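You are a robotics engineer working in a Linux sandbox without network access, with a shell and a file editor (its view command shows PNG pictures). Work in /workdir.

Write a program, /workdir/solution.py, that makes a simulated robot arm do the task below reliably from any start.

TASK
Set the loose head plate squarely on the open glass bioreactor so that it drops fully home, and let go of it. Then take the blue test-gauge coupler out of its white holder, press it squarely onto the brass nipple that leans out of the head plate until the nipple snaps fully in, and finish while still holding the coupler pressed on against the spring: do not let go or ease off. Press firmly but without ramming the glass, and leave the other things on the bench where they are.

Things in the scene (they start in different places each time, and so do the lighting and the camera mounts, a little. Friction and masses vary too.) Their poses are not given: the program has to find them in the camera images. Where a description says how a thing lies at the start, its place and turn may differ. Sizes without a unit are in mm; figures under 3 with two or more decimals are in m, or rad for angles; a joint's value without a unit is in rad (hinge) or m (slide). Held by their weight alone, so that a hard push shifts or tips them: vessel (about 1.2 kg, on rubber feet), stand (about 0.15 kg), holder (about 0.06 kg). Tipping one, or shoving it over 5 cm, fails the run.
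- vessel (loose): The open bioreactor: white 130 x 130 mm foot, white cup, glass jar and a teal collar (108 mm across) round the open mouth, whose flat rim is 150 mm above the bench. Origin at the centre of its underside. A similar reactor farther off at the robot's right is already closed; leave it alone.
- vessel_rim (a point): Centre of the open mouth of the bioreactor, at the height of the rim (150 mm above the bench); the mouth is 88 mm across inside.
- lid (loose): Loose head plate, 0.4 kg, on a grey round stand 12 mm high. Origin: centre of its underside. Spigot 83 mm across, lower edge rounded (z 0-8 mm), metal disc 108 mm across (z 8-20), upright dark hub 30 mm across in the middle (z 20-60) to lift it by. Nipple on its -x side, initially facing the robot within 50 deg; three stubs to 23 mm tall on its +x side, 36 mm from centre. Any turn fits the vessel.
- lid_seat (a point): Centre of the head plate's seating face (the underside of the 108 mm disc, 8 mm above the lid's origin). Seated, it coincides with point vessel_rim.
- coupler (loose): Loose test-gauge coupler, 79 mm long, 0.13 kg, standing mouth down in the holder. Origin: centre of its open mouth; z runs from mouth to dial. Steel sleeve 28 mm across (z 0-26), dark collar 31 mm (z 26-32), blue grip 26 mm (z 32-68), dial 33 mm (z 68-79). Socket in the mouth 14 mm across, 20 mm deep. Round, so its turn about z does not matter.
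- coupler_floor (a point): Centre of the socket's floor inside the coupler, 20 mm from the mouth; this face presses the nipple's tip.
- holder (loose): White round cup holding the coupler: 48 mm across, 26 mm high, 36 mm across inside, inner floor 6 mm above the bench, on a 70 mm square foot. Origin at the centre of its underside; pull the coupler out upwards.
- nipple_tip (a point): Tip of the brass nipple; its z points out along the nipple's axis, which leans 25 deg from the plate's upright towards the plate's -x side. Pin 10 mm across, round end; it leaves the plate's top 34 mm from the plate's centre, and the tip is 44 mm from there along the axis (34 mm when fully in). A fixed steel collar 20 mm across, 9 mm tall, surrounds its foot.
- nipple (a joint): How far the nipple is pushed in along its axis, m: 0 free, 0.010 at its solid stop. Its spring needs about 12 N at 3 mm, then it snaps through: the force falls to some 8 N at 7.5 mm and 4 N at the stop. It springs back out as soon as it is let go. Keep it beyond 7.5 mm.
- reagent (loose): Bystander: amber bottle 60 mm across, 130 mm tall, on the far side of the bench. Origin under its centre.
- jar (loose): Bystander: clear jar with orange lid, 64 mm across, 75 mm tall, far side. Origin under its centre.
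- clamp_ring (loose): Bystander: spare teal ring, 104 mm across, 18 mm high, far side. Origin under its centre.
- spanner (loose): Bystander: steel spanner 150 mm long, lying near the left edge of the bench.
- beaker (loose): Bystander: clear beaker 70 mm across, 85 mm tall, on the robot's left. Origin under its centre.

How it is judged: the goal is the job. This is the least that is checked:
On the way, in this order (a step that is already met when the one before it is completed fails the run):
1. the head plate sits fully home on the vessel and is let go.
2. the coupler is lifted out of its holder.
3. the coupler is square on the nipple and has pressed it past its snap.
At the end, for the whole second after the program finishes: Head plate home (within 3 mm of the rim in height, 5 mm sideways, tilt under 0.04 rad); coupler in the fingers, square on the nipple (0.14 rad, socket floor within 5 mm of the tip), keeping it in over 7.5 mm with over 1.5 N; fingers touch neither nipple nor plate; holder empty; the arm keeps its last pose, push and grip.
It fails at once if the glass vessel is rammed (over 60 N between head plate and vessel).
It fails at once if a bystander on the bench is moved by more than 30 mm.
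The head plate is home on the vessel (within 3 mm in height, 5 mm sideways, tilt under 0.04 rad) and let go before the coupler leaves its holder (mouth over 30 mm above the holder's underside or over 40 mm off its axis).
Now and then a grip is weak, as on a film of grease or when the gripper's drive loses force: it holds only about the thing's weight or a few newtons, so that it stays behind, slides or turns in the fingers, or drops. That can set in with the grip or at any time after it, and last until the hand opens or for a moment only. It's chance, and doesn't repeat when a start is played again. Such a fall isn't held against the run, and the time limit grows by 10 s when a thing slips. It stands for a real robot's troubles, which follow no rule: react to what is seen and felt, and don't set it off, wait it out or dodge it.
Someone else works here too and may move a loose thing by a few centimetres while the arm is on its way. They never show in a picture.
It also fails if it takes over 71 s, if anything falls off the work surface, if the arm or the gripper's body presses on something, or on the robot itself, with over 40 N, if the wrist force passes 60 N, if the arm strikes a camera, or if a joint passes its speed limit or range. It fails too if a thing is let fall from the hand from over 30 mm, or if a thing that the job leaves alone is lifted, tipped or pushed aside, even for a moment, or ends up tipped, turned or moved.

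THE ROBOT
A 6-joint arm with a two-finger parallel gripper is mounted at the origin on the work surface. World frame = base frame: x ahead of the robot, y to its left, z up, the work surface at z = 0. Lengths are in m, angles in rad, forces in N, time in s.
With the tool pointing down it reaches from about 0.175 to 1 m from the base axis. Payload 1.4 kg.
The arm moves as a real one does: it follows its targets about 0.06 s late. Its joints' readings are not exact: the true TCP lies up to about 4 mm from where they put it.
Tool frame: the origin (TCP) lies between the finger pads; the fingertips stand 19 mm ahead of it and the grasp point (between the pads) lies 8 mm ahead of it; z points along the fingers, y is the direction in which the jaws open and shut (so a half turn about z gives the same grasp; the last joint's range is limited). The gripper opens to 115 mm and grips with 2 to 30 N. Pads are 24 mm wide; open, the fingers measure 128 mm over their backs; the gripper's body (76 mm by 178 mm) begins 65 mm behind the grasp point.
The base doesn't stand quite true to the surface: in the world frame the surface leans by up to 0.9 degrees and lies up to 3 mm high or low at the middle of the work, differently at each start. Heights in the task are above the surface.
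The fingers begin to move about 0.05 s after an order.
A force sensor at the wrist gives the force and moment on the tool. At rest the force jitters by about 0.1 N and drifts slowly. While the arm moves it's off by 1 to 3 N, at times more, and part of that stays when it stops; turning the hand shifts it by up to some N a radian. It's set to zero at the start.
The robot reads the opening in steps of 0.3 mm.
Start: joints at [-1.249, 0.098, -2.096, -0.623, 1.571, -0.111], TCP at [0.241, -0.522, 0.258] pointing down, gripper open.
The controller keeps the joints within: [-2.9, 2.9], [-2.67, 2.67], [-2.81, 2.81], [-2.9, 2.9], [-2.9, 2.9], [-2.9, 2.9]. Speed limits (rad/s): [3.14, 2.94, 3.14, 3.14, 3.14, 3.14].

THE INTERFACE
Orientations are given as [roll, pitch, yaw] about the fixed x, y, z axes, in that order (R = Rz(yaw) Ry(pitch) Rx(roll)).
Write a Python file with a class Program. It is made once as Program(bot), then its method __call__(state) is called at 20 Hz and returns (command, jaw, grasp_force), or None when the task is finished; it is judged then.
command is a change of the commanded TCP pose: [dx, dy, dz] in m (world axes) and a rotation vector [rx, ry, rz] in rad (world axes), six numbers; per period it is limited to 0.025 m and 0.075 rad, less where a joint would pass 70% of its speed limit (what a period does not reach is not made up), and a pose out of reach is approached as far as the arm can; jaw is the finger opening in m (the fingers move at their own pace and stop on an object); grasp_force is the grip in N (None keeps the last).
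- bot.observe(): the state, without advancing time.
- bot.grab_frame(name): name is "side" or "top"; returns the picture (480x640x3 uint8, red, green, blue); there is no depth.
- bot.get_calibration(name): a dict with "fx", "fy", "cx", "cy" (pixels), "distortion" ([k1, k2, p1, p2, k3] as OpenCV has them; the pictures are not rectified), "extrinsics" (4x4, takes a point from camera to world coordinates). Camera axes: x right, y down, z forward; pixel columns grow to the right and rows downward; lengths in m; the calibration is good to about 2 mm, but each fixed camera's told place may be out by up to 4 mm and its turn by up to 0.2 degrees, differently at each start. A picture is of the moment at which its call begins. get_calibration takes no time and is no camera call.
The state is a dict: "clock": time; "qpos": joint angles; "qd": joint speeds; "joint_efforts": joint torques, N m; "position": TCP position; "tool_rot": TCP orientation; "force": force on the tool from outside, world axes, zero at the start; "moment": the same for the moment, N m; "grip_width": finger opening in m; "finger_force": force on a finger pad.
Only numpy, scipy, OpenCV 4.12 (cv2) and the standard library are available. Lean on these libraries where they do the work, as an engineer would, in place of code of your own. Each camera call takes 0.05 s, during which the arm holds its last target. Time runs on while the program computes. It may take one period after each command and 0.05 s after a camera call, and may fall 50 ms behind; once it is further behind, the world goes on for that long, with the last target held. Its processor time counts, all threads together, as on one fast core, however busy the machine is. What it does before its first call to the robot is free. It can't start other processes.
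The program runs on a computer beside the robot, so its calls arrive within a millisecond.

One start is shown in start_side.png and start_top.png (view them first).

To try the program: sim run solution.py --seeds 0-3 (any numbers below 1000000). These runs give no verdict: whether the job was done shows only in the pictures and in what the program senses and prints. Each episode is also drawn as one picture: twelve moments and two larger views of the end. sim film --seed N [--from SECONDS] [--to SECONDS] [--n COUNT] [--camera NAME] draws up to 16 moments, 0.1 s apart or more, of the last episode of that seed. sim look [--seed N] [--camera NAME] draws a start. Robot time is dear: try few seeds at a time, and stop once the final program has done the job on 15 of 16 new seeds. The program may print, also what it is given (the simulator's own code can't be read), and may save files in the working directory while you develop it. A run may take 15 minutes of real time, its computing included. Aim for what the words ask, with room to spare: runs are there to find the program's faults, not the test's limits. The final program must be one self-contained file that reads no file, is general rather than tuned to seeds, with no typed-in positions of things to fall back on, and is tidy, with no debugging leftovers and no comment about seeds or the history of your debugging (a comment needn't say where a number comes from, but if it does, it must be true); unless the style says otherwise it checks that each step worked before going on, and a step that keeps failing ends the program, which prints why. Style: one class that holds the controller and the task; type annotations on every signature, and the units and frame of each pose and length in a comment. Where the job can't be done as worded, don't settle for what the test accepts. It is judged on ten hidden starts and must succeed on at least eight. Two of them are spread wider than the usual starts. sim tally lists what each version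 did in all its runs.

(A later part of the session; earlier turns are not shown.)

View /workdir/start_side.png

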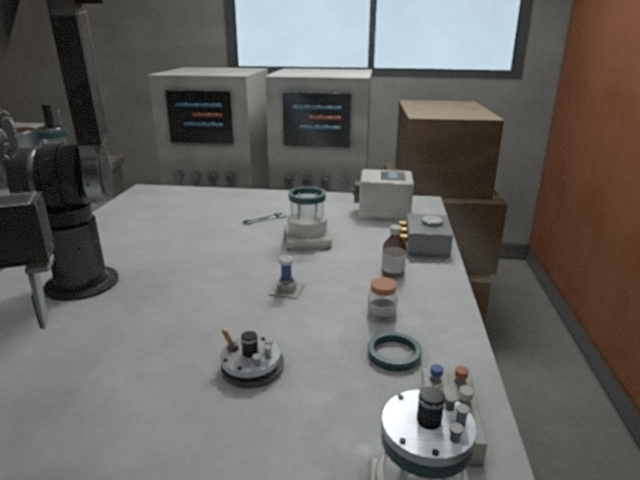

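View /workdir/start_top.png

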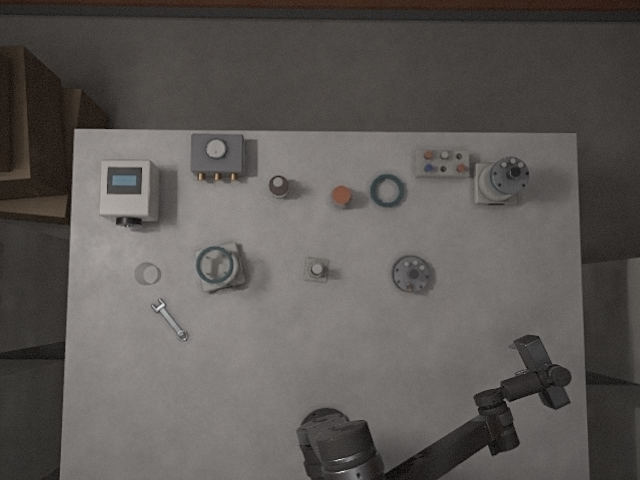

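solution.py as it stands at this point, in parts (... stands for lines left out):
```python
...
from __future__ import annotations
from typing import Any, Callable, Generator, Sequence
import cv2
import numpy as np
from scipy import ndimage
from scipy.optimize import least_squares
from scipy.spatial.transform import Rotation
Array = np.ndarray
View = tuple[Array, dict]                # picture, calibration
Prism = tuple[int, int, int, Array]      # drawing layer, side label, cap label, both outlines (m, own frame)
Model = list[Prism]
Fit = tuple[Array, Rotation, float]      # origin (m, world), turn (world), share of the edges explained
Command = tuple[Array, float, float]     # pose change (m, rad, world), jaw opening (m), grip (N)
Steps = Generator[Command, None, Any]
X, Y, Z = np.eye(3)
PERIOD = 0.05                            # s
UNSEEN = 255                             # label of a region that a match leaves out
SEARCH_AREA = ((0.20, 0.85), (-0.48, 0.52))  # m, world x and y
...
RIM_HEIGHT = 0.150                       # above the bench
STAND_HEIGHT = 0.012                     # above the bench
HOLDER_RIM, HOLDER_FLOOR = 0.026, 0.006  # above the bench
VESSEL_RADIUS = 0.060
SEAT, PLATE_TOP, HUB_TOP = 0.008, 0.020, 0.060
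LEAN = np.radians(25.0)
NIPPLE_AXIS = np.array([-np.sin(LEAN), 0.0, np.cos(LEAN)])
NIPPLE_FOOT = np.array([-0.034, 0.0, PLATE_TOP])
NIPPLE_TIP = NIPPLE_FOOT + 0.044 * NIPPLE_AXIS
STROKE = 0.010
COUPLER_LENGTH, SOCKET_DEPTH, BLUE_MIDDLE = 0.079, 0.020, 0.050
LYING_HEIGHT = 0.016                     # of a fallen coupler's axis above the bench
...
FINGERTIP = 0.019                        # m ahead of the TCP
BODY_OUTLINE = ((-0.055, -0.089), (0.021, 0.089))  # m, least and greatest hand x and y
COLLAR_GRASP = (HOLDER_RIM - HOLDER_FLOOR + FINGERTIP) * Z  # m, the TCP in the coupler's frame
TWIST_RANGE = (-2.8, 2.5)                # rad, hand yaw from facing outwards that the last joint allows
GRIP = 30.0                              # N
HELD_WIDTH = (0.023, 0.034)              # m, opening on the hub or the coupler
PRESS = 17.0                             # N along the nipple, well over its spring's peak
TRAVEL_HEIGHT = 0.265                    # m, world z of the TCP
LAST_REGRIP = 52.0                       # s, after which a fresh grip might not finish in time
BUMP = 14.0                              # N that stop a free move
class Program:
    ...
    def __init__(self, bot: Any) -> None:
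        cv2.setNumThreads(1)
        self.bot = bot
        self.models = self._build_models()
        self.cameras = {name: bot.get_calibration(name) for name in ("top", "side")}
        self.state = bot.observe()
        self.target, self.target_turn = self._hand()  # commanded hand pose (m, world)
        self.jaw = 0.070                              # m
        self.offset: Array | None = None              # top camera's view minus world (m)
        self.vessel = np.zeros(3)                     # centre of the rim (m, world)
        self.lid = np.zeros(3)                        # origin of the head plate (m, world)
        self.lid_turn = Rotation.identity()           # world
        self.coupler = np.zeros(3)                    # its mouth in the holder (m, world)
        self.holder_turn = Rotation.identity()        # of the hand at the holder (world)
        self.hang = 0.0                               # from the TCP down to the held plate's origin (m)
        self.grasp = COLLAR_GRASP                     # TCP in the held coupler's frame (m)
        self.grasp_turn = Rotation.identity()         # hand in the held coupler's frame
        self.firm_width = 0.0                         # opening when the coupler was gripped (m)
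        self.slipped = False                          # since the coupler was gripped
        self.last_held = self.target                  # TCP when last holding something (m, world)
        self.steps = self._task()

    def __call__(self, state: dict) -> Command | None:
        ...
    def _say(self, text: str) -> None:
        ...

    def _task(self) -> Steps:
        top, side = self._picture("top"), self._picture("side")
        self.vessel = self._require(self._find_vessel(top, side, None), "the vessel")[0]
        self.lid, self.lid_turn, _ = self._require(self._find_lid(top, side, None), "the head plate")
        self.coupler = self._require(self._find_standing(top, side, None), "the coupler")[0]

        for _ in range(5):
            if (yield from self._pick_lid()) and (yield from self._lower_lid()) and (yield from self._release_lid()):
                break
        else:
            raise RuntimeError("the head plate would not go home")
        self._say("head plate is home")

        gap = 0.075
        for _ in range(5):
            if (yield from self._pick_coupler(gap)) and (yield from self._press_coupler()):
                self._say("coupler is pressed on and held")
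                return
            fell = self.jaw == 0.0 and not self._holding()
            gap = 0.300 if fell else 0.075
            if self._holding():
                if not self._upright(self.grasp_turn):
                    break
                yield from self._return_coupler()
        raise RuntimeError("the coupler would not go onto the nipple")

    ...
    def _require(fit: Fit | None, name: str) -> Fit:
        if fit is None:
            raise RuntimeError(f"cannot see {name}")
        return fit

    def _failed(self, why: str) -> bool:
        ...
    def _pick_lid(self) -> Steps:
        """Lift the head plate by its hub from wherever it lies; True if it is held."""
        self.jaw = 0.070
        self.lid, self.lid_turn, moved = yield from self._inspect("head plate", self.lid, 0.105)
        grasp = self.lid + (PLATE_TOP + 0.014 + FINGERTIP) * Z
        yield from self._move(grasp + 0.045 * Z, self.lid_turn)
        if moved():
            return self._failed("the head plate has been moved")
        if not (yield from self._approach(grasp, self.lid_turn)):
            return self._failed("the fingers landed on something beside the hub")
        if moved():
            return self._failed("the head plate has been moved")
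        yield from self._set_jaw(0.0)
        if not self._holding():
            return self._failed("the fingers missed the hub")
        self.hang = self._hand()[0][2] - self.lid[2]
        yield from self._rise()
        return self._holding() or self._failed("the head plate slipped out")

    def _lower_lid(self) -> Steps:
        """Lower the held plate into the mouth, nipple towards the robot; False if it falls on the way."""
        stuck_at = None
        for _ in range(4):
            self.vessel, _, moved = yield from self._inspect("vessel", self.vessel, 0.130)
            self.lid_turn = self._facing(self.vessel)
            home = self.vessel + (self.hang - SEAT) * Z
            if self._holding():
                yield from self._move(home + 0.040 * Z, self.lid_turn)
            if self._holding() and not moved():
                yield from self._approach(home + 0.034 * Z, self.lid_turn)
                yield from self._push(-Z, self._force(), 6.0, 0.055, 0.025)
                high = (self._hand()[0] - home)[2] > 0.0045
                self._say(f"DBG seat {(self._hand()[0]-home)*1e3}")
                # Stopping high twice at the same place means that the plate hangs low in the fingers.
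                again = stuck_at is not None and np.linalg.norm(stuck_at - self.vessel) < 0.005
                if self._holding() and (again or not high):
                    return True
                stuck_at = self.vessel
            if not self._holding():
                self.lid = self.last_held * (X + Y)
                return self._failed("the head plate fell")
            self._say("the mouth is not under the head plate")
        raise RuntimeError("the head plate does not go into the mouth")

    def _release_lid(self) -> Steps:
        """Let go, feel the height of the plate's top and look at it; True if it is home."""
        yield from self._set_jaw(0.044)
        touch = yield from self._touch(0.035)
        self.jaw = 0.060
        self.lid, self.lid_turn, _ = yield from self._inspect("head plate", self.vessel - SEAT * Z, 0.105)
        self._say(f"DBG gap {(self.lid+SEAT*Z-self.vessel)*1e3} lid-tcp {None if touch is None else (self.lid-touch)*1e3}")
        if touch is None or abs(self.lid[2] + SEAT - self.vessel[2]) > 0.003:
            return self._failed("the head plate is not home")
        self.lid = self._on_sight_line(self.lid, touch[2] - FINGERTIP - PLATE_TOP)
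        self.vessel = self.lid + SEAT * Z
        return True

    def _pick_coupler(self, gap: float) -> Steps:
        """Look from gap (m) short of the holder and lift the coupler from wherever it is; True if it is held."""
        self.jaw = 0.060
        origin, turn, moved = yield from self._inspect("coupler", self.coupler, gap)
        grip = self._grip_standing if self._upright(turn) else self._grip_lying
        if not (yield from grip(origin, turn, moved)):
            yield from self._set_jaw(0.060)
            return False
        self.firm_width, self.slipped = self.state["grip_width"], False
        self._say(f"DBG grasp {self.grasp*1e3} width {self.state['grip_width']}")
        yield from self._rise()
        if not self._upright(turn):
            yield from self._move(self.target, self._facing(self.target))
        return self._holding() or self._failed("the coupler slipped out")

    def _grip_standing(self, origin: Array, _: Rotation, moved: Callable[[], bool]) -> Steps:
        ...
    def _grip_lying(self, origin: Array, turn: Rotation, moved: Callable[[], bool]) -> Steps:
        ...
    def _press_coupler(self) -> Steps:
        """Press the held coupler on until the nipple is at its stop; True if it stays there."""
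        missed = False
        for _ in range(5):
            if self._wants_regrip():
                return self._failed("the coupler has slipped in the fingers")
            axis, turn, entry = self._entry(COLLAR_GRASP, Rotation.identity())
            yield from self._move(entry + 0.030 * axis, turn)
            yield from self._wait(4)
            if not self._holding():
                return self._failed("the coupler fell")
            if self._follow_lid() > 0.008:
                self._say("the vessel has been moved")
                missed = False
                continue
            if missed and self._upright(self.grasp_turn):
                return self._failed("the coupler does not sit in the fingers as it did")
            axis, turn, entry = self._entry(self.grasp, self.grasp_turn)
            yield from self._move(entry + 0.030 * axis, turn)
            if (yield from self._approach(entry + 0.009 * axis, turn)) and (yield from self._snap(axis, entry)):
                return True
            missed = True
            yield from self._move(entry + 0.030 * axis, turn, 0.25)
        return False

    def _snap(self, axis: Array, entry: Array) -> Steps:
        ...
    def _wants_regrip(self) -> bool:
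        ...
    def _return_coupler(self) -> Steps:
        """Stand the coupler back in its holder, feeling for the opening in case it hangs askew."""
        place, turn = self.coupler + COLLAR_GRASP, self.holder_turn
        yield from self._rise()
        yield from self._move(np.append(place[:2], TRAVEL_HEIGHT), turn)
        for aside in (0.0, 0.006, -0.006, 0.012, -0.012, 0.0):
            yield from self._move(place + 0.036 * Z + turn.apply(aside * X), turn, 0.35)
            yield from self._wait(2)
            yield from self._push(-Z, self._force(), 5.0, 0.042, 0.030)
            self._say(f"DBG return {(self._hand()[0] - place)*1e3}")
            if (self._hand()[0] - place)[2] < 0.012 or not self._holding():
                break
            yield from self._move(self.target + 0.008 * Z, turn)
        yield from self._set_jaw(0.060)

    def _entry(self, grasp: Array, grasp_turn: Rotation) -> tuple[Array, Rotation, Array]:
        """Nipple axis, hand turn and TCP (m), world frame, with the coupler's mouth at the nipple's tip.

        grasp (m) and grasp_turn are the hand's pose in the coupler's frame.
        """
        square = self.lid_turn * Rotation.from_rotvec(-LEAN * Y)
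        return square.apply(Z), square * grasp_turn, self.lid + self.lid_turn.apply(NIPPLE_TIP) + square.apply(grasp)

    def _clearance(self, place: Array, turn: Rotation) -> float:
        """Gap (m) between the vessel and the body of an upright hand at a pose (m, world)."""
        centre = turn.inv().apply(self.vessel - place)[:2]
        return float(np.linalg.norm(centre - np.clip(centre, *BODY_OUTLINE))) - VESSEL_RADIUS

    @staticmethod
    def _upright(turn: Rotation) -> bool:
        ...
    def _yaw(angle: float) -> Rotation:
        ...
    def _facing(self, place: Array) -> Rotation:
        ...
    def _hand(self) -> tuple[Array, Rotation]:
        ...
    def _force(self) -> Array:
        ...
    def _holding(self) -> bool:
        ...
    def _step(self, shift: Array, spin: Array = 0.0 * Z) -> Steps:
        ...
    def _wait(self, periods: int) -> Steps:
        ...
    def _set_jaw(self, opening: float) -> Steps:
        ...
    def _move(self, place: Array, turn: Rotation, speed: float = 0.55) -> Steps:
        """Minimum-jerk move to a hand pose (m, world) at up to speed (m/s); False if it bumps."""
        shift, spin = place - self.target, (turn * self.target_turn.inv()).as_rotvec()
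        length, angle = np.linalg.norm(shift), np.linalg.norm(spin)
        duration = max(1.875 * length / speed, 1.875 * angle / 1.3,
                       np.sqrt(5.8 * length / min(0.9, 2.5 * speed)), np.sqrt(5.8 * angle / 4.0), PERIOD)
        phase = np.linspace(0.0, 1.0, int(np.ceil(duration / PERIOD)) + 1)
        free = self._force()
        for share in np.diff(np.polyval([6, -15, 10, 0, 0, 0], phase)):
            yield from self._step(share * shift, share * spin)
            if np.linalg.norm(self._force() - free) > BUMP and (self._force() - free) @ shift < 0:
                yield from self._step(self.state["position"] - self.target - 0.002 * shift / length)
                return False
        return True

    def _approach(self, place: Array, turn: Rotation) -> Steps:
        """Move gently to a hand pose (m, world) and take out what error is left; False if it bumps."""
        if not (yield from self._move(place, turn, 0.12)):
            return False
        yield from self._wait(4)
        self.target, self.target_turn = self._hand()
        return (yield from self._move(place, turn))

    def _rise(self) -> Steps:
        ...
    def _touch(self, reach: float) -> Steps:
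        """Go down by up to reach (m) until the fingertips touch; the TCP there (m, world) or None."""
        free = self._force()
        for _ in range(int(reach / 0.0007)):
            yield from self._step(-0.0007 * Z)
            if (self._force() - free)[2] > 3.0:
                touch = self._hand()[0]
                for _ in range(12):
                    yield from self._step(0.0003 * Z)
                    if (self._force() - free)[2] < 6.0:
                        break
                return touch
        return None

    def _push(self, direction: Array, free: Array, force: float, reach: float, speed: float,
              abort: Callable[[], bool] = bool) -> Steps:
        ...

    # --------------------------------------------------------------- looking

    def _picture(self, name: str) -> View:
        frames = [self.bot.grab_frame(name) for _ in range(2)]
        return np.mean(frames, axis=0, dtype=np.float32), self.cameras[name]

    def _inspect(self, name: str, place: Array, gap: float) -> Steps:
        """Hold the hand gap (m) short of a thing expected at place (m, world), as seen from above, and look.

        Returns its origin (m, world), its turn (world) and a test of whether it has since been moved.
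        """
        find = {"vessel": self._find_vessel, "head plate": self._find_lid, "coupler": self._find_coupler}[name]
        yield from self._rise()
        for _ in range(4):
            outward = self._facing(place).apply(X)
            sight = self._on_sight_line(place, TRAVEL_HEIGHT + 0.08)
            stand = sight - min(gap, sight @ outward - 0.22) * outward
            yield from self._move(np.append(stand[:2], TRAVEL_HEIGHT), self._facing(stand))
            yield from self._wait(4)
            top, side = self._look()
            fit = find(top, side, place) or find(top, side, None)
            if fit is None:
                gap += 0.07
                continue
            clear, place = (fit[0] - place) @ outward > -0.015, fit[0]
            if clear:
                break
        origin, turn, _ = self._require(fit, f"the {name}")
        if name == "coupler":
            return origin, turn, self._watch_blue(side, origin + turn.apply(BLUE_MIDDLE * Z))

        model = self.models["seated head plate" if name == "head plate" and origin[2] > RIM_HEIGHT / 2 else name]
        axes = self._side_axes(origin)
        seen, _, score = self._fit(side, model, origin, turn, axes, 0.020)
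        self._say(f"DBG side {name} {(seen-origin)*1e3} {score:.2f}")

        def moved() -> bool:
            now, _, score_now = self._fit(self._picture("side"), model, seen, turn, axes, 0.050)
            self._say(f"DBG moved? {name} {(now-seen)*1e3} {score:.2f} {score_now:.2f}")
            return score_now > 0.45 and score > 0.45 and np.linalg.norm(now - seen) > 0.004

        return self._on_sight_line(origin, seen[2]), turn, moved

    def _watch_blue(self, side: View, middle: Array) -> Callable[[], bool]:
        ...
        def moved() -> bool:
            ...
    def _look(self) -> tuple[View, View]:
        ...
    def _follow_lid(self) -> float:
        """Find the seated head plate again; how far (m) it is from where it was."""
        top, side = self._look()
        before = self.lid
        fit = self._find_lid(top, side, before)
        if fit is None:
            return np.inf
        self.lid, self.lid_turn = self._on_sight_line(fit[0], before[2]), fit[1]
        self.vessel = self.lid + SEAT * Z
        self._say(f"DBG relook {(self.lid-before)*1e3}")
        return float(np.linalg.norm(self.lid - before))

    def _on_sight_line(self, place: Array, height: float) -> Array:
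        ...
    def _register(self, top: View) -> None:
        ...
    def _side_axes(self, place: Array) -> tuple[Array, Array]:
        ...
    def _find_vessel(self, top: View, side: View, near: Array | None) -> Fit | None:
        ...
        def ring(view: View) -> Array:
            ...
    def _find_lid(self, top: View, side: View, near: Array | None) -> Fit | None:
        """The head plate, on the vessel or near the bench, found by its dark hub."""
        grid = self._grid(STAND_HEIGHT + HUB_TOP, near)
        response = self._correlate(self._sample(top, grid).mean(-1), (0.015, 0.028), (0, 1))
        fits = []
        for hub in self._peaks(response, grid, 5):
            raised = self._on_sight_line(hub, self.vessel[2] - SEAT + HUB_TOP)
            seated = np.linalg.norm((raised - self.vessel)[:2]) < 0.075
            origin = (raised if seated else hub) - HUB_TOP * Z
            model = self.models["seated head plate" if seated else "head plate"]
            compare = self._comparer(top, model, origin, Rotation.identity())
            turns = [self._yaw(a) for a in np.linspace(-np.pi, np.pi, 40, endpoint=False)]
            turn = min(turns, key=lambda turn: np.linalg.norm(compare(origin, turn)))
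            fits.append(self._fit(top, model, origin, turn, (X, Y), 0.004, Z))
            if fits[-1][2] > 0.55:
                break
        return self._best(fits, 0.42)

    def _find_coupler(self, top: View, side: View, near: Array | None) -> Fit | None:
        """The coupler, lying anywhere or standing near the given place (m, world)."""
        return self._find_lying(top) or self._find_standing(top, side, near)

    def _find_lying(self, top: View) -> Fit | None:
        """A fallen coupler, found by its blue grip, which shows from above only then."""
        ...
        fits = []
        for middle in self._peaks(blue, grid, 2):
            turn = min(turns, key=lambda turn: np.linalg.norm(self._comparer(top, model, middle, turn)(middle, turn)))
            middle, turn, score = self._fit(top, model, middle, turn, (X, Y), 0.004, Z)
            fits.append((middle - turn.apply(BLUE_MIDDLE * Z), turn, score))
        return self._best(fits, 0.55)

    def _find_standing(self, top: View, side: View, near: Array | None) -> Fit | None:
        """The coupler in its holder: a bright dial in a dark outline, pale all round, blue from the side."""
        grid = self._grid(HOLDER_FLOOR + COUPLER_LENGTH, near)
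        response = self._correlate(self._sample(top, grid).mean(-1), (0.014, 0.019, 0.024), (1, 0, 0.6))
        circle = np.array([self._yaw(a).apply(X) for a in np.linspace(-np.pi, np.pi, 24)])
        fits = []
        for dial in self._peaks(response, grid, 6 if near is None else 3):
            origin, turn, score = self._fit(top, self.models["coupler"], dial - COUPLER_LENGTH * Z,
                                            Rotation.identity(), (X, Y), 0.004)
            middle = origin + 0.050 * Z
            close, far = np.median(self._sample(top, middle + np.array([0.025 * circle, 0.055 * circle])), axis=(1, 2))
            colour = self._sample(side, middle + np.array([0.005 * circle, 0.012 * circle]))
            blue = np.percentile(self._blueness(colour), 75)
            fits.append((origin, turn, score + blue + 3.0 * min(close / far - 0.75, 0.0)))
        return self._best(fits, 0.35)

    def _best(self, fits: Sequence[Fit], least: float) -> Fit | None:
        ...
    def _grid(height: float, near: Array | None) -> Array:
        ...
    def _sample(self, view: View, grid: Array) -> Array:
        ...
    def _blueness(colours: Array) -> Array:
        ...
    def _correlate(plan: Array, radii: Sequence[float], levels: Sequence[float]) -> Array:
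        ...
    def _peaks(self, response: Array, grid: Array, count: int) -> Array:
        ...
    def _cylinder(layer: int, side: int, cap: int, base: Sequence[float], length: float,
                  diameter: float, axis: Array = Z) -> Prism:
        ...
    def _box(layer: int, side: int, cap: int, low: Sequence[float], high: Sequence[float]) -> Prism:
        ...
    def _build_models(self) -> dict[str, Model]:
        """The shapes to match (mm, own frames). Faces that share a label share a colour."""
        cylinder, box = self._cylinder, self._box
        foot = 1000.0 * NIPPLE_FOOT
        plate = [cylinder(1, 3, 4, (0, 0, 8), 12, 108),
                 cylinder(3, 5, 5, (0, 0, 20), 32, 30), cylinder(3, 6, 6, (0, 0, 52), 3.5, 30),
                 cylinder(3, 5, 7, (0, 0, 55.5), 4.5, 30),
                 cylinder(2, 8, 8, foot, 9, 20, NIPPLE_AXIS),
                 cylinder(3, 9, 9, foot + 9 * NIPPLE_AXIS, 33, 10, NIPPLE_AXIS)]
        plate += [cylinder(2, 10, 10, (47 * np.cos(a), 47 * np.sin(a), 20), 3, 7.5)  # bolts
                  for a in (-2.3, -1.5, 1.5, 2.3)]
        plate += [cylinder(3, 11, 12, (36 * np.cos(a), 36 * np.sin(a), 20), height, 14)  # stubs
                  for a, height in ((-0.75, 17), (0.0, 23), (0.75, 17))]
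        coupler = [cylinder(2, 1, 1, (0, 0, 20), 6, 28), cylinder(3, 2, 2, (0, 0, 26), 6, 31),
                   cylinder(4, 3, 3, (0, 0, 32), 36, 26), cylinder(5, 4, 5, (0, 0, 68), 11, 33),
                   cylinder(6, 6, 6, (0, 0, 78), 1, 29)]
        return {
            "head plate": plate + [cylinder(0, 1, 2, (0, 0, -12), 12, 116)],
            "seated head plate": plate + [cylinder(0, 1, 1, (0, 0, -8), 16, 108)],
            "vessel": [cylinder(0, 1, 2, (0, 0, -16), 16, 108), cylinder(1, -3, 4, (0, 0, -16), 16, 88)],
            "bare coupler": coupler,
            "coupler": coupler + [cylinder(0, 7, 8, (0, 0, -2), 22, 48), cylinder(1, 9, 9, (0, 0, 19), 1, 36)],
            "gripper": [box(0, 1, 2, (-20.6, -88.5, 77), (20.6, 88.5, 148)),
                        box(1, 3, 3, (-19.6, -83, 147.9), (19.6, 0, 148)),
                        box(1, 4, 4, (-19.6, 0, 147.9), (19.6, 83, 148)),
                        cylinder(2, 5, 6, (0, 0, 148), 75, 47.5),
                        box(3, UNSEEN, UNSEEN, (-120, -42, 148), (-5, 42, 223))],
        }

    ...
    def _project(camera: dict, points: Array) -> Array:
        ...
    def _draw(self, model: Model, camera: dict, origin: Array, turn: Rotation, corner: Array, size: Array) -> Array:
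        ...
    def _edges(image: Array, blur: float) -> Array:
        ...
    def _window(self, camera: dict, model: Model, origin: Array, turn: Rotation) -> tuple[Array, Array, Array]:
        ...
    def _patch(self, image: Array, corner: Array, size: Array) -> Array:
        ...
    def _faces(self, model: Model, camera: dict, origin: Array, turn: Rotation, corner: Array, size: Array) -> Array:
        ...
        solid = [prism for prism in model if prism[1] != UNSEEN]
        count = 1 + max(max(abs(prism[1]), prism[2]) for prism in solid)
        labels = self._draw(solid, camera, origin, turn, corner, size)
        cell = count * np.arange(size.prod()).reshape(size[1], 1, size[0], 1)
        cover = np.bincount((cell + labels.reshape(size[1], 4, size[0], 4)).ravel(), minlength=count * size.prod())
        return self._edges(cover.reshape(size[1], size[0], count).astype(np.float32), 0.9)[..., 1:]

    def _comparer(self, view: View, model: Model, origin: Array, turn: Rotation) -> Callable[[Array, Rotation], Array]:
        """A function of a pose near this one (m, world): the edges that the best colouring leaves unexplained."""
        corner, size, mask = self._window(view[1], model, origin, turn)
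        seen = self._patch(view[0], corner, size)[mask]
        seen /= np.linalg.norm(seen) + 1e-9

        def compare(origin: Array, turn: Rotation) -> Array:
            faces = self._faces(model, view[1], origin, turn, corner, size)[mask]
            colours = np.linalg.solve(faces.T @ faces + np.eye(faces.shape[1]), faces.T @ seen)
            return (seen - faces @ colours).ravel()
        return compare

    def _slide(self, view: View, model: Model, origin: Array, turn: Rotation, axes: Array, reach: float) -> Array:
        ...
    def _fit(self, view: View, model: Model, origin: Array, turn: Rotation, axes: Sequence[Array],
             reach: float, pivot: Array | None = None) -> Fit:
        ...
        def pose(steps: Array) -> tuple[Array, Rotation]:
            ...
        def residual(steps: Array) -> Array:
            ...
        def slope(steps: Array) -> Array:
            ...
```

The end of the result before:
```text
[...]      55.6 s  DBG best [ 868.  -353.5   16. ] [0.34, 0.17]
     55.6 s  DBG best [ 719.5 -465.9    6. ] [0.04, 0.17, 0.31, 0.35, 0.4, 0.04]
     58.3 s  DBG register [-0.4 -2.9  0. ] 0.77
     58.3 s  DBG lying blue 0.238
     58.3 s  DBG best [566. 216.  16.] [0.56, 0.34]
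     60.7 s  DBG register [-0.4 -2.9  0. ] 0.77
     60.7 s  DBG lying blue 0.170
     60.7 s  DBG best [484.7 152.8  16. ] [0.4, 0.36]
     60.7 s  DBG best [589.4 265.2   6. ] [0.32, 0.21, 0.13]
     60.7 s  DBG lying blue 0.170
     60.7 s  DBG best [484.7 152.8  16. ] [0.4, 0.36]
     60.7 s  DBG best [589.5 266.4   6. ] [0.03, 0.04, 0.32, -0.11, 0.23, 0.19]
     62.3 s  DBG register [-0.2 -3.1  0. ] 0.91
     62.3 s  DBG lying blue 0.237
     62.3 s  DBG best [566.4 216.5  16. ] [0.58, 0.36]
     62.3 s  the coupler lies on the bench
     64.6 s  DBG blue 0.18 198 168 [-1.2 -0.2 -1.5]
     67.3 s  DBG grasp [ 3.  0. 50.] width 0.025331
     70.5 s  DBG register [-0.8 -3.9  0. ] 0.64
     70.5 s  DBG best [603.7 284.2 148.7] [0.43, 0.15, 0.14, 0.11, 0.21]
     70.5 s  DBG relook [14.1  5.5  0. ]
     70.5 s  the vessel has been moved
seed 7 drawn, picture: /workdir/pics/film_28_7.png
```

```bash
cd /workdir; python3 - <<'E'
import pickle,cv2,numpy as np
from solution import Program
L,P,C,N=pickle.load(open('logs/r7.pkl','rb'));T=[]
for t in (16,28,62):
    n,im,st=[p for p in P if p[0]=='top' and p[2]['clock']>t-.5][0]
    uv=Program._project(C['top'],np.array([.55,.2,.05]));T.append(cv2.resize(cv2.getRectSubPix(im,(110,110),tuple(uv)),(660,660),interpolation=2))
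cv2.imwrite('z.png',(np.hstack(T)[...,::-1]*1.4).clip(0,255).astype('u1'))
E
```

View /workdir/z.png

View /workdir/pics/film_28_7.png

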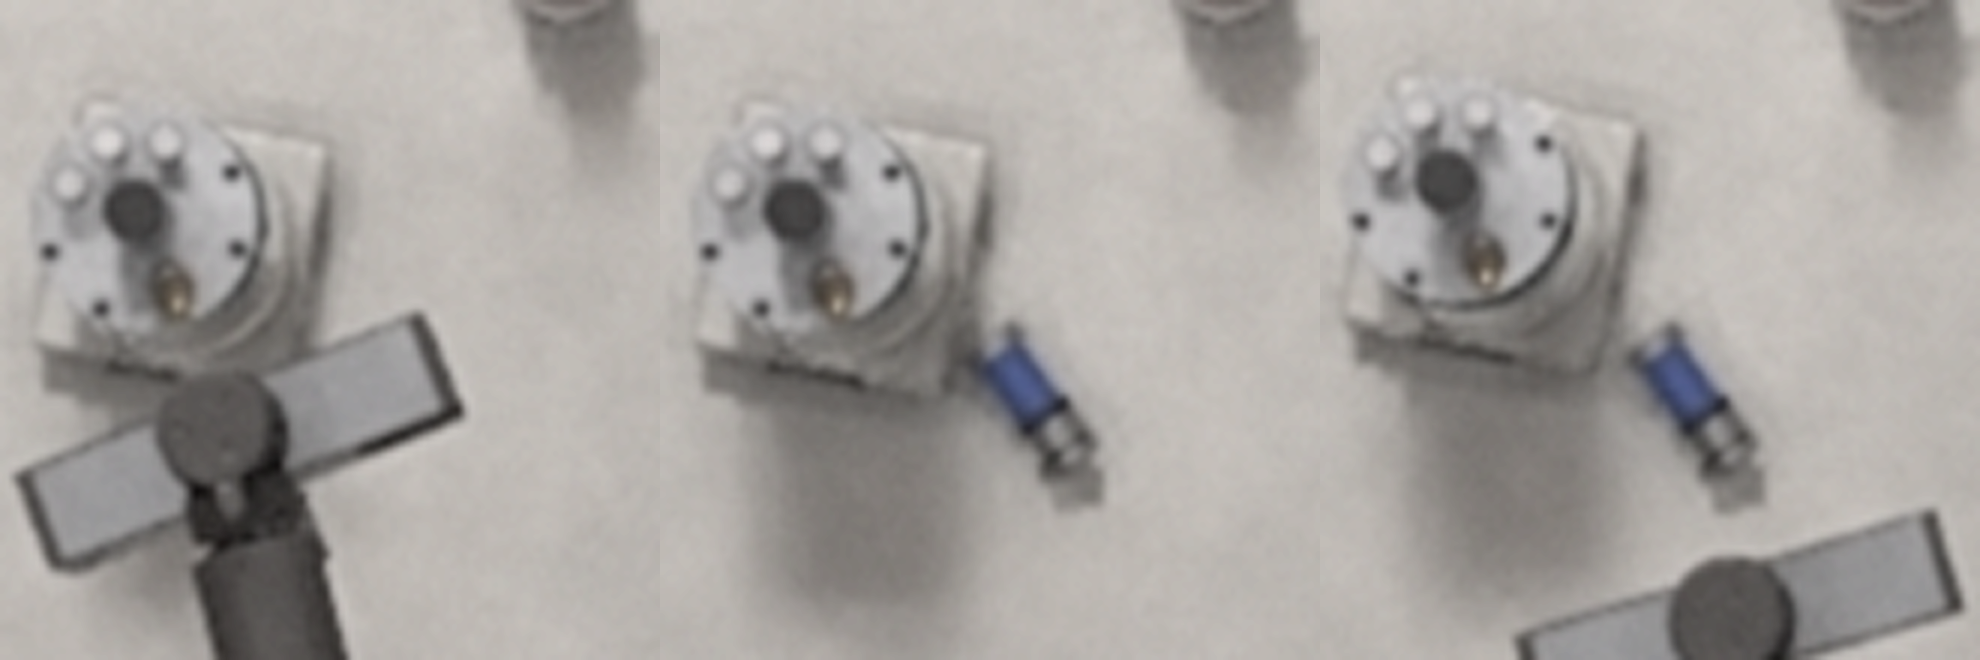

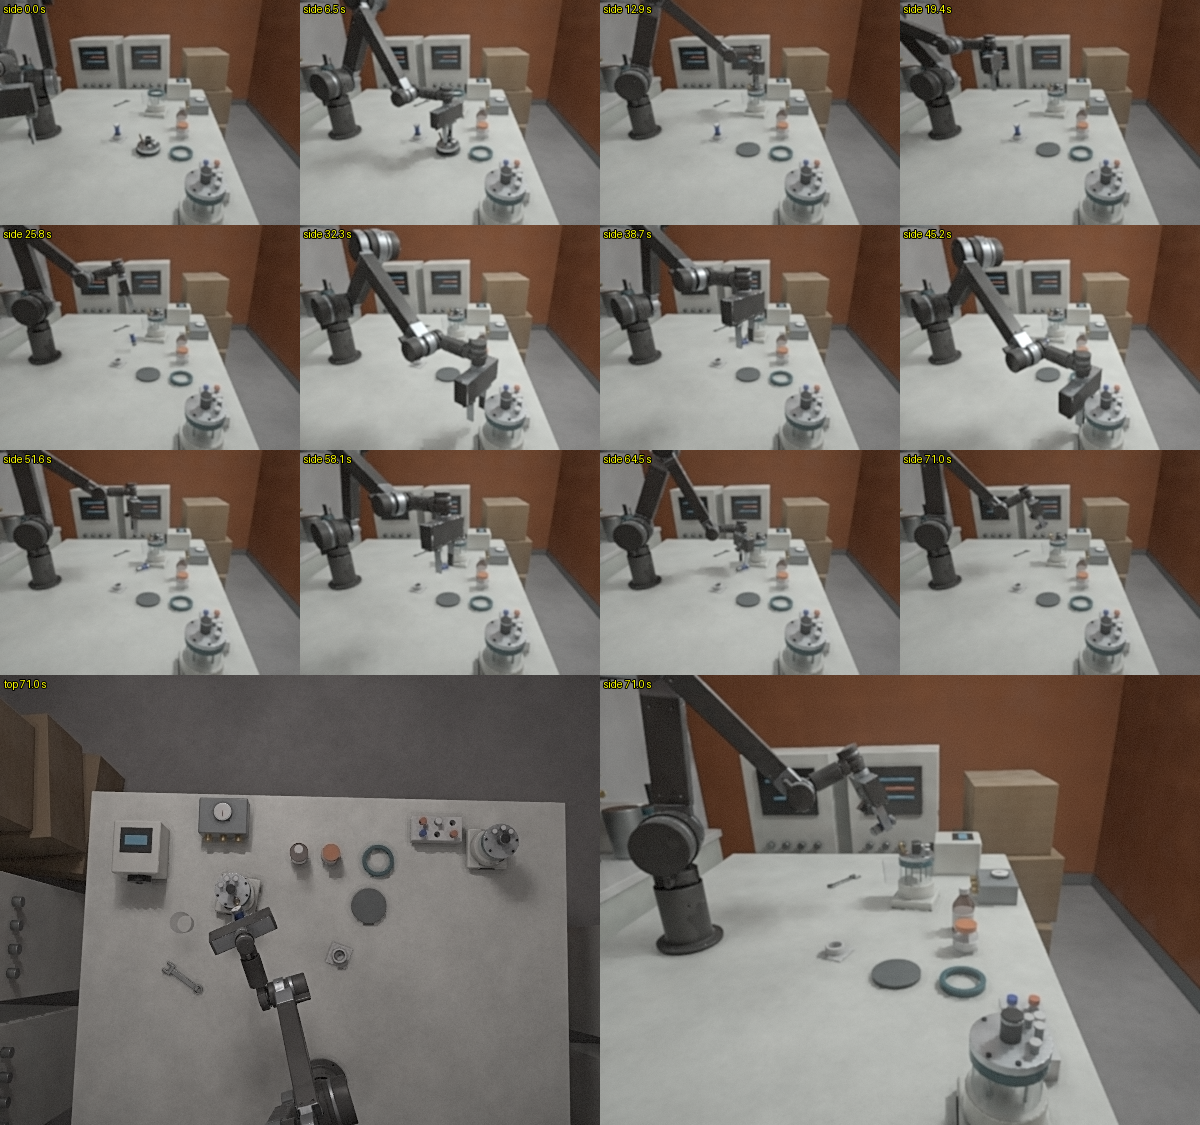

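```bash
cd /workdir; python3 - <<'E'
s=open('solution.py').read()
def cut(a,b,new):
    global s
    i=s.index(a);j=s.index(b,i);s=s[:i]+new+s[j:]
def rep(a,b):
    global s
    assert a in s,a
    s=s.replace(a,b)
rep('''(0.035)
        self.jaw = 0.060
''','''(0.035)
''')
rep("[2] < 6.0:","[2] < 1.5:")
cut("        gap = 0.075\n","        raise RuntimeError(\"the coupler would",'''        for _ in range(5):
            if (yield from self._pick_coupler()) and (yield from self._press_coupler()):
                self._say("coupler is pressed on and held")
                return
            if self.jaw == 0.0 and self._holding():
                if not self._upright(self.grasp_turn):
                    break
                yield from self._return_coupler()
''')
cut("    def _pick_coupler(","        grip = ",'''    def _pick_coupler(self) -> Steps:
        """Lift the coupler from its holder, or from the bench if it has fallen; True if it is held."""
        self.jaw = 0.060
        origin, turn, moved = yield from self._inspect("coupler", self.coupler, 0.300 if self.disturbed else 0.075)
''')
rep('''        self.firm_width, self.slipped = self.state["grip_width"], False
''','''        self.firm_width, self.slipped, self.disturbed = self.state["grip_width"], False, True
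''')
rep('''            yield from self._move(self.target + 0.008 * Z, turn)
''','''            yield from self._move(self.target + 0.008 * Z, turn)
''')
rep('''        self.last_held = self.target ''','''        self.disturbed = False                        # whether the coupler may be out of its holder
        self.last_held = self.target ''')
rep('''            axis, turn, entry = self._entry(COLLAR_GRASP, Rotation.identity())
            yield from self._move(entry + 0.030 * axis, turn)
            yield from self._wait(4)
''','''            if self._upright(self.grasp_turn):
                axis, turn, entry = self._entry()
                yield from self._move(entry + 0.030 * axis, turn)
                yield from self._wait(4)
            else:
                yield from self._stand_off(self.lid, 0.125)
''')
rep("self._entry(self.grasp, self.grasp_turn)","self._entry()")
cut("    def _entry(","    def _clearance",'''    def _entry(self) -> tuple[Array, Rotation, Array]:
        """Nipple axis, hand turn and TCP (m), world frame, with the held coupler's mouth at the nipple's tip."""
        square = self.lid_turn * Rotation.from_rotvec(-LEAN * Y)
        tip = self.lid + self.lid_turn.apply(NIPPLE_TIP)
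        return square.apply(Z), square * self.grasp_turn, tip + square.apply(self.grasp)

''')
cut("        yield from self._rise()\n        for _ in range(4):\n            outward","            top, side = self._look()\n            fit = find",'''        for _ in range(4):
            yield from self._stand_off(place, gap)
''')
rep("fit = find(top, side, place) or find(top, side, None)","fit = find(top, side, place)")
rep("@ outward > -0.015","@ self._facing(place).apply(X) > -0.015 or gap > 0.2")
rep('''    def _inspect(''','''    def _stand_off(self, place: Array, gap: float) -> Steps:
        """Bring the hand to rest gap (m) short of place (m, world), as the top camera sees it."""
        outward = self._facing(place).apply(X)
        sight = self._on_sight_line(place, TRAVEL_HEIGHT + 0.08)
        stand = sight - min(gap, sight @ outward - 0.22) * outward
        yield from self._rise()
        yield from self._move(np.append(stand[:2], TRAVEL_HEIGHT), self._facing(stand))
        yield from self._wait(4)

    def _inspect(''')
rep("Hold the hand gap (m) short of a thing expected at place (m, world), as seen from above, and look.","Look, from gap (m) short of it, for a thing expected near place (m, world).")
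cut("    def _find_coupler(","    def _find_standing",'''    def _find_coupler(self, top: View, side: View, _: Array) -> Fit | None:
        """The coupler, standing about where its holder was, or lying anywhere if it may have fallen."""
        return (self._find_lying(top) if self.disturbed else None) or self._find_standing(top, side, self.coupler)

    def _find_lying(self, top: View) -> Fit | None:
        """A fallen coupler, found by its blue grip, which shows from above only then."""
        grid = self._grid(LYING_HEIGHT, None)
        blue = cv2.GaussianBlur(self._blueness(self._sample(top, grid)), (0, 0), 4.0)
        blue[np.linalg.norm((grid - self.last_held)[..., :2], axis=-1) > 0.30] = 0.0
        middle = self._peaks(blue, grid, 1)[0]
        self._say(f"DBG lying blue {blue.max():.3f}")
        if blue.max() < 0.08:
            return None
        model = [(*labels, outlines - BLUE_MIDDLE * Z) for *labels, outlines in self.models["bare coupler"]]
        turns = [self._yaw(a) * Rotation.from_rotvec(-np.pi / 2 * Y) for a in np.linspace(-np.pi, np.pi, 36, False)]
        compare = self._comparer(top, model, middle, turns[0], 0.055)
        turn = min(turns, key=lambda turn: np.linalg.norm(compare(middle, turn)))
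        self.dbg=(middle,model,turns,compare)
        middle, turn, score = self._fit(top, model, middle, turn, (X, Y), 0.002, Z)
        return self._best([(middle - turn.apply(BLUE_MIDDLE * Z), turn, score)], 0.4)

''')
rep("return self._best(fits, 0.35)","return self._best(fits, 0.45)")
rep("        fits = []\n        for hub","        fits = []\n        for hub")
rep("        return self._best(fits, 0.42)\n","        return self._best(fits, 0.42) or (None if near is None else self._find_lid(top, side, None))\n")
rep('''        if fit is None:
            return np.inf
''','''        if fit is None or fit[0][2] < RIM_HEIGHT / 2:
            raise RuntimeError("cannot see the head plate on the vessel")
''')
rep('''    def _comparer(self, view: View, model: Model, origin: Array, turn: Rotation) -> Callable[[Array, Rotation], Array]:
        """A function of a pose near this one (m, world): the edges that the best colouring leaves unexplained."""
        corner, size, mask = self._window(view[1], model, origin, turn)
''','''    def _comparer(self, view: View, model: Model, origin: Array, turn: Rotation,
                  radius: float = 0.0) -> Callable[[Array, Rotation], Array]:
        """A function of a pose near this one (m, world): the edges that the best colouring leaves unexplained.

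        It looks at the model's outline, or at a level disc round origin if radius (m) is given.
        """
        disc = [self._cylinder(0, 1, 1, (0, 0, 0), 1, 2000.0 * radius)]
        outline = (disc, origin, Rotation.identity()) if radius else (model, origin, turn)
        corner, size, mask = self._window(view[1], *outline)
''')
rep("place, turn, 0.12)","place, turn, 0.085)")
rep("np.linalg.norm(self._force() - free) > BUMP and (self._force() - free) @ shift < 0:","(free - self._force()) @ shift > (5.0 + 17.0 * speed) * length + 1e-6:")
cut("BUMP = ","\n\nclass","")
open('solution.py','w').write(s)
E
cat > mkdrop.py <<'E'
s=open('solution.py').read()+'''
import pickle
np.set_printoptions(precision=1, suppress=True)
_B=Program
class Program(_B):
    def _task(self):
        top, side = self._picture("top"), self._picture("side")
        self.vessel = self._find_vessel(top, side, None)[0]
        self.coupler = self._find_standing(top, side, None)[0]; out=[]; rng=np.random.default_rng()
        for k in range(3):
            yield from self._pick_coupler()
            yield from self._move(np.array([.33,rng.uniform(-.1,.1),.10]), self._yaw(rng.uniform(-2,2))*Rotation.from_rotvec(-.5*Y))
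            yield from self._set_jaw(.06); yield from self._rise()
            yield from self._move(np.array([.2,-.2,.27]),self._yaw(-.8)); yield from self._wait(2)
            out.append((self._picture('top')[0].astype('u1'),self.cameras,self.state,self.last_held))
            pickle.dump(out,open('/workdir/logs/last.pkl','wb'))
'''
open('drop.py','w').write(s)
E
python3 mkdrop.py; for s in 8 10; do sim run drop.py --seeds $s | grep -v "reg\|drawn\|DBG blue"; mv logs/last.pkl logs/d$s.pkl; done
cat > t5.py <<'E'
exec(open('t3.py').read().split("for s in")[0])
import glob
D=[]
L,Q,C,N=pickle.load(open('logs/r7.pkl','rb'))
for t in (28,62):
    n,im,st=[p for p in Q if p[0]=='top' and p[2]['clock']>t-.5][0];D.append((im,C,st,np.array([.45,.1,0])))
for f in sorted(glob.glob('logs/d*.pkl')): D+=pickle.load(open(f,'rb'))
T=[]
for im,C,st,lh in D:
    P=Program(Bot(C,st));P.last_held=lh;top=(im.astype('f4'),C['top']);f=P._find_lying(top)
    c=P._project(C['top'],P.dbg[0] if hasattr(P,'dbg') else lh*[1,1,0]);t=cv2.resize(cv2.getRectSubPix(im,(50,50),tuple(c)),(400,400),interpolation=2)
    if f:
        e=[1-np.sum(P.dbg[3](P.dbg[0],r)**2) for r in P.dbg[2]];i=np.argmax(e);print('   ',round(e[i],2),round(max(np.roll(e,-i)[14:23]),2))
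        u=(P._project(C['top'],np.array([f[0]+f[1].apply(.079*Z),f[0]]))-c)*8+200;cv2.arrowedLine(t,tuple(u[0].astype(int)),tuple(u[1].astype(int)),(255,0,0),1)
    T.append(t)
while len(T)%4:T.append(T[0]*0)
cv2.imwrite('z.png',(np.vstack([np.hstack(T[i:i+4]) for i in range(0,len(T),4)])[...,::-1]*1.4).clip(0,255).astype('u1'))
E
python3 t5.py
```

View /workdir/z.png

```text
seed 8: ran (45.63 s, 0.58 s of it while the program computed)
  peaks (forces smoothed over 0.04 s; joint_speed as a share of its limit): {'wrist_N': 38.76, 'joint_speed': 0.8}
  printed:
      0.0 s  DBG best [557.  302.9 150. ] [0.75]
      0.0 s  DBG best [429.9 -85.    6. ] [-0.01, 0.85, 0.21, 0.25, 0.16, 0.2]
      2.8 s  DBG best [429.7 -85.3   6. ] [0.86, 0.2, -0.43]
      7.4 s  DBG holder [ 0.3 -0.1  2.3]
      7.7 s  DBG grasp [ 0.  0. 39.] width 0.030188999999999997
     16.1 s  DBG lying blue 0.211
     16.1 s  DBG best [362.6  12.   16. ] [0.37]
     16.1 s  DBG best [431.8 -77.5   6. ] [0.43, 0.12, 0.06]
     16.7 s  DBG lying blue 0.209
     16.7 s  DBG best [359.  14.  16.] [0.43]
     16.7 s  the coupler lies on the bench
     21.9 s  DBG grasp [ 3.  0. 50.] width 0.025331
     31.3 s  DBG lying blue 0.202
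     31.3 s  DBG best [465.3  51.9  16. ] [0.41]
     31.3 s  the coupler lies on the bench
     37.5 s  DBG grasp [ 3.  0. 50.] width 0.025331
1 run
seed 10: ran (43.04 s, 0.44 s of it while the program computed)
  peaks (forces smoothed over 0.04 s; joint_speed as a share of its limit): {'wrist_N': 32.47, 'joint_speed': 0.73}
  printed:
      0.0 s  DBG best [ 479.2 -339.4  150. ] [0.68]
      0.0 s  DBG best [483.2  -4.2   6. ] [0.1, 0.74, 0.32, 0.08, 0.27, 0.31]
      2.8 s  DBG best [483.2  -4.3   6. ] [0.72, 0.08, 0.2]
      7.3 s  DBG holder [-0.6  0.1  3.8]
      7.7 s  DBG grasp [ 0.  0. 39.] width 0.030188999999999997
     14.9 s  DBG lying blue 0.165
     14.9 s  DBG best [331.9  98.7  16. ] [0.56]
     14.9 s  the coupler lies on the bench
     19.9 s  DBG grasp [ 3.  0. 50.] width 0.025331
     31.6 s  DBG lying blue 0.173
     31.6 s  DBG best [320.2   0.5  16. ] [0.2]
     31.6 s  DBG best [482.5  -5.5   6. ] [0.12, 0.47, 0.11]
     36.5 s  DBG holder [ 0.5 -0.1  3.9]
     37.1 s  the fingers missed the coupler
1 run
 28.4 s  DBG lying blue 0.239
 28.4 s  DBG best [486.7 156.9  16. ] [0.52]
    0.28 0.25
 62.2 s  DBG lying blue 0.237
 62.2 s  DBG best [486.8 157.1  16. ] [0.6]
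    0.34 0.3
 13.3 s  DBG lying blue 0.166
 13.3 s  DBG best [332.6  98.8  16. ] [0.6]
    0.37 0.32
 30.0 s  DBG lying blue 0.173
 30.0 s  DBG best [327.6  -0.1  16. ] [0.21]
 41.6 s  DBG lying blue 0.171
 41.6 s  DBG best [320.2   0.6  16. ] [0.19]
 14.6 s  DBG lying blue 0.198
 14.6 s  DBG best [356.5  15.   16. ] [0.51]
    0.32 0.28
 29.8 s  DBG lying blue 0.196
 29.8 s  DBG best [370.   22.5  16. ] [0.52]
    0.3 0.3
 44.2 s  DBG lying blue 0.189
 44.2 s  DBG best [341.1 -59.1  16. ] [0.66]
    0.42 0.39
```

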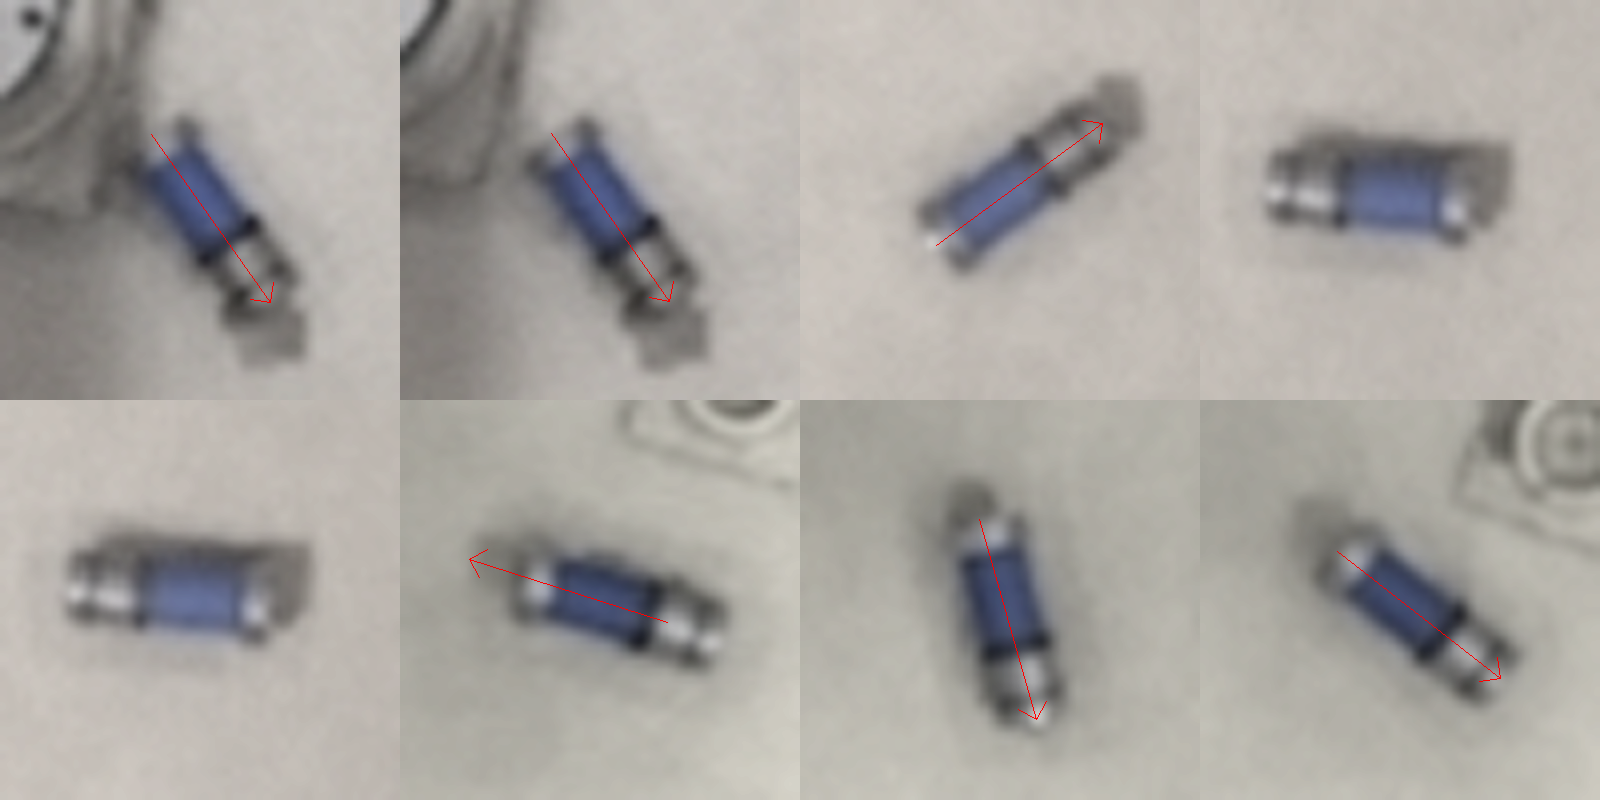

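```bash
cd /workdir; python3 - <<'E'
s=open('solution.py').read()
def cut(a,b,new):
    global s
    i=s.index(a);j=s.index(b,i);s=s[:i]+new+s[j:]
def rep(a,b):
    global s
    assert a in s,a
    s=s.replace(a,b)
cut("    def _find_lying(","    def _find_standing",'''    def _find_lying(self, top: View) -> Fit | None:
        """A fallen coupler: its blue grip shows from above, with the dark collar and shiny sleeve at one end."""
        grid = self._grid(LYING_HEIGHT, None)
        blue = self._blueness(self._sample(top, grid))
        patch = cv2.GaussianBlur(blue, (0, 0), 4.0) * (np.linalg.norm((grid - self.last_held)[..., :2], axis=-1) < 0.3)
        if patch.max() < 0.10:
            return None
        peak = self._peaks(patch, grid, 1)[0]
        middle = grid[(blue > 0.5 * patch.max()) & (np.linalg.norm(grid - peak, axis=-1) < 0.030)].mean(0)

        def grey(turn: Rotation, along: tuple[float, float], aside: Sequence[float]) -> float:
            points = [[(0.0, y, z - BLUE_MIDDLE) for y in aside] for z in np.linspace(*along, 5)]
            return float(self._sample(top, np.array(points) @ turn.as_matrix().T + middle).mean())

        def likeness(turn: Rotation) -> float:
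            stripe = grey(turn, (0.004, 0.023), (-0.002, 0.002)) - grey(turn, (0.004, 0.023), (-0.011, 0.011))
            collar = grey(turn, (0.069, 0.073), (-0.008, 0.0, 0.008)) - grey(turn, (0.027, 0.031), (-0.008, 0.0, 0.008))
            outline = grey(turn, (0.036, 0.064), (-0.018, 0.018)) - grey(turn, (0.036, 0.064), (-0.010, 0.010))
            return stripe + collar + outline

        turns = [self._yaw(a) * Rotation.from_rotvec(-np.pi / 2 * Y) for a in np.linspace(-np.pi, np.pi, 72, False)]
        turn = max(turns, key=likeness)
        self.dbg=(middle,[likeness(t) for t in turns])
        return self._best([(middle - turn.apply(BLUE_MIDDLE * Z), turn, 1.0)], 0.0)

''')
cut("    def _comparer(","        seen = self._patch(view[0], corner, size)[mask]",'''    def _comparer(self, view: View, model: Model, origin: Array, turn: Rotation) -> Callable[[Array, Rotation], Array]:
        """A function of a pose near this one (m, world): the edges that the best colouring leaves unexplained."""
        corner, size, mask = self._window(view[1], model, origin, turn)
''')
rep('''            "bare coupler": coupler,
''','')
rep('''self._facing(stand))
        yield from self._wait(4)
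''','''self._facing(stand))
        yield from self._wait(4)
''')
open('solution.py','w').write(s)
s=open('t5.py').read().replace("e=[1-np.sum(P.dbg[3](P.dbg[0],r)**2) for r in P.dbg[2]]","e=P.dbg[1]").replace("[14:23]","[8:65]");open('t5.py','w').write(s)
E
python3 t5.py
```

View /workdir/z.png

```text
 28.4 s  DBG best [486.4 153.8  16. ] [1.0]
    104.94 50.51
 62.2 s  DBG best [486.5 153.6  16. ] [1.0]
    108.5 48.94
 13.3 s  DBG best [330.9  97.4  16. ] [1.0]
    93.53 28.4
 30.0 s  DBG best [333.4 102.   16. ] [1.0]
    79.53 53.46
 41.6 s  DBG best [333.4 101.8  16. ] [1.0]
    81.93 57.06
 14.6 s  DBG best [328.8 -83.9  16. ] [1.0]
    119.06 40.7
 29.8 s  DBG best [368.  19.  16.] [1.0]
    104.86 50.07
 44.2 s  DBG best [336.7 -59.8  16. ] [1.0]
    116.85 42.74
```

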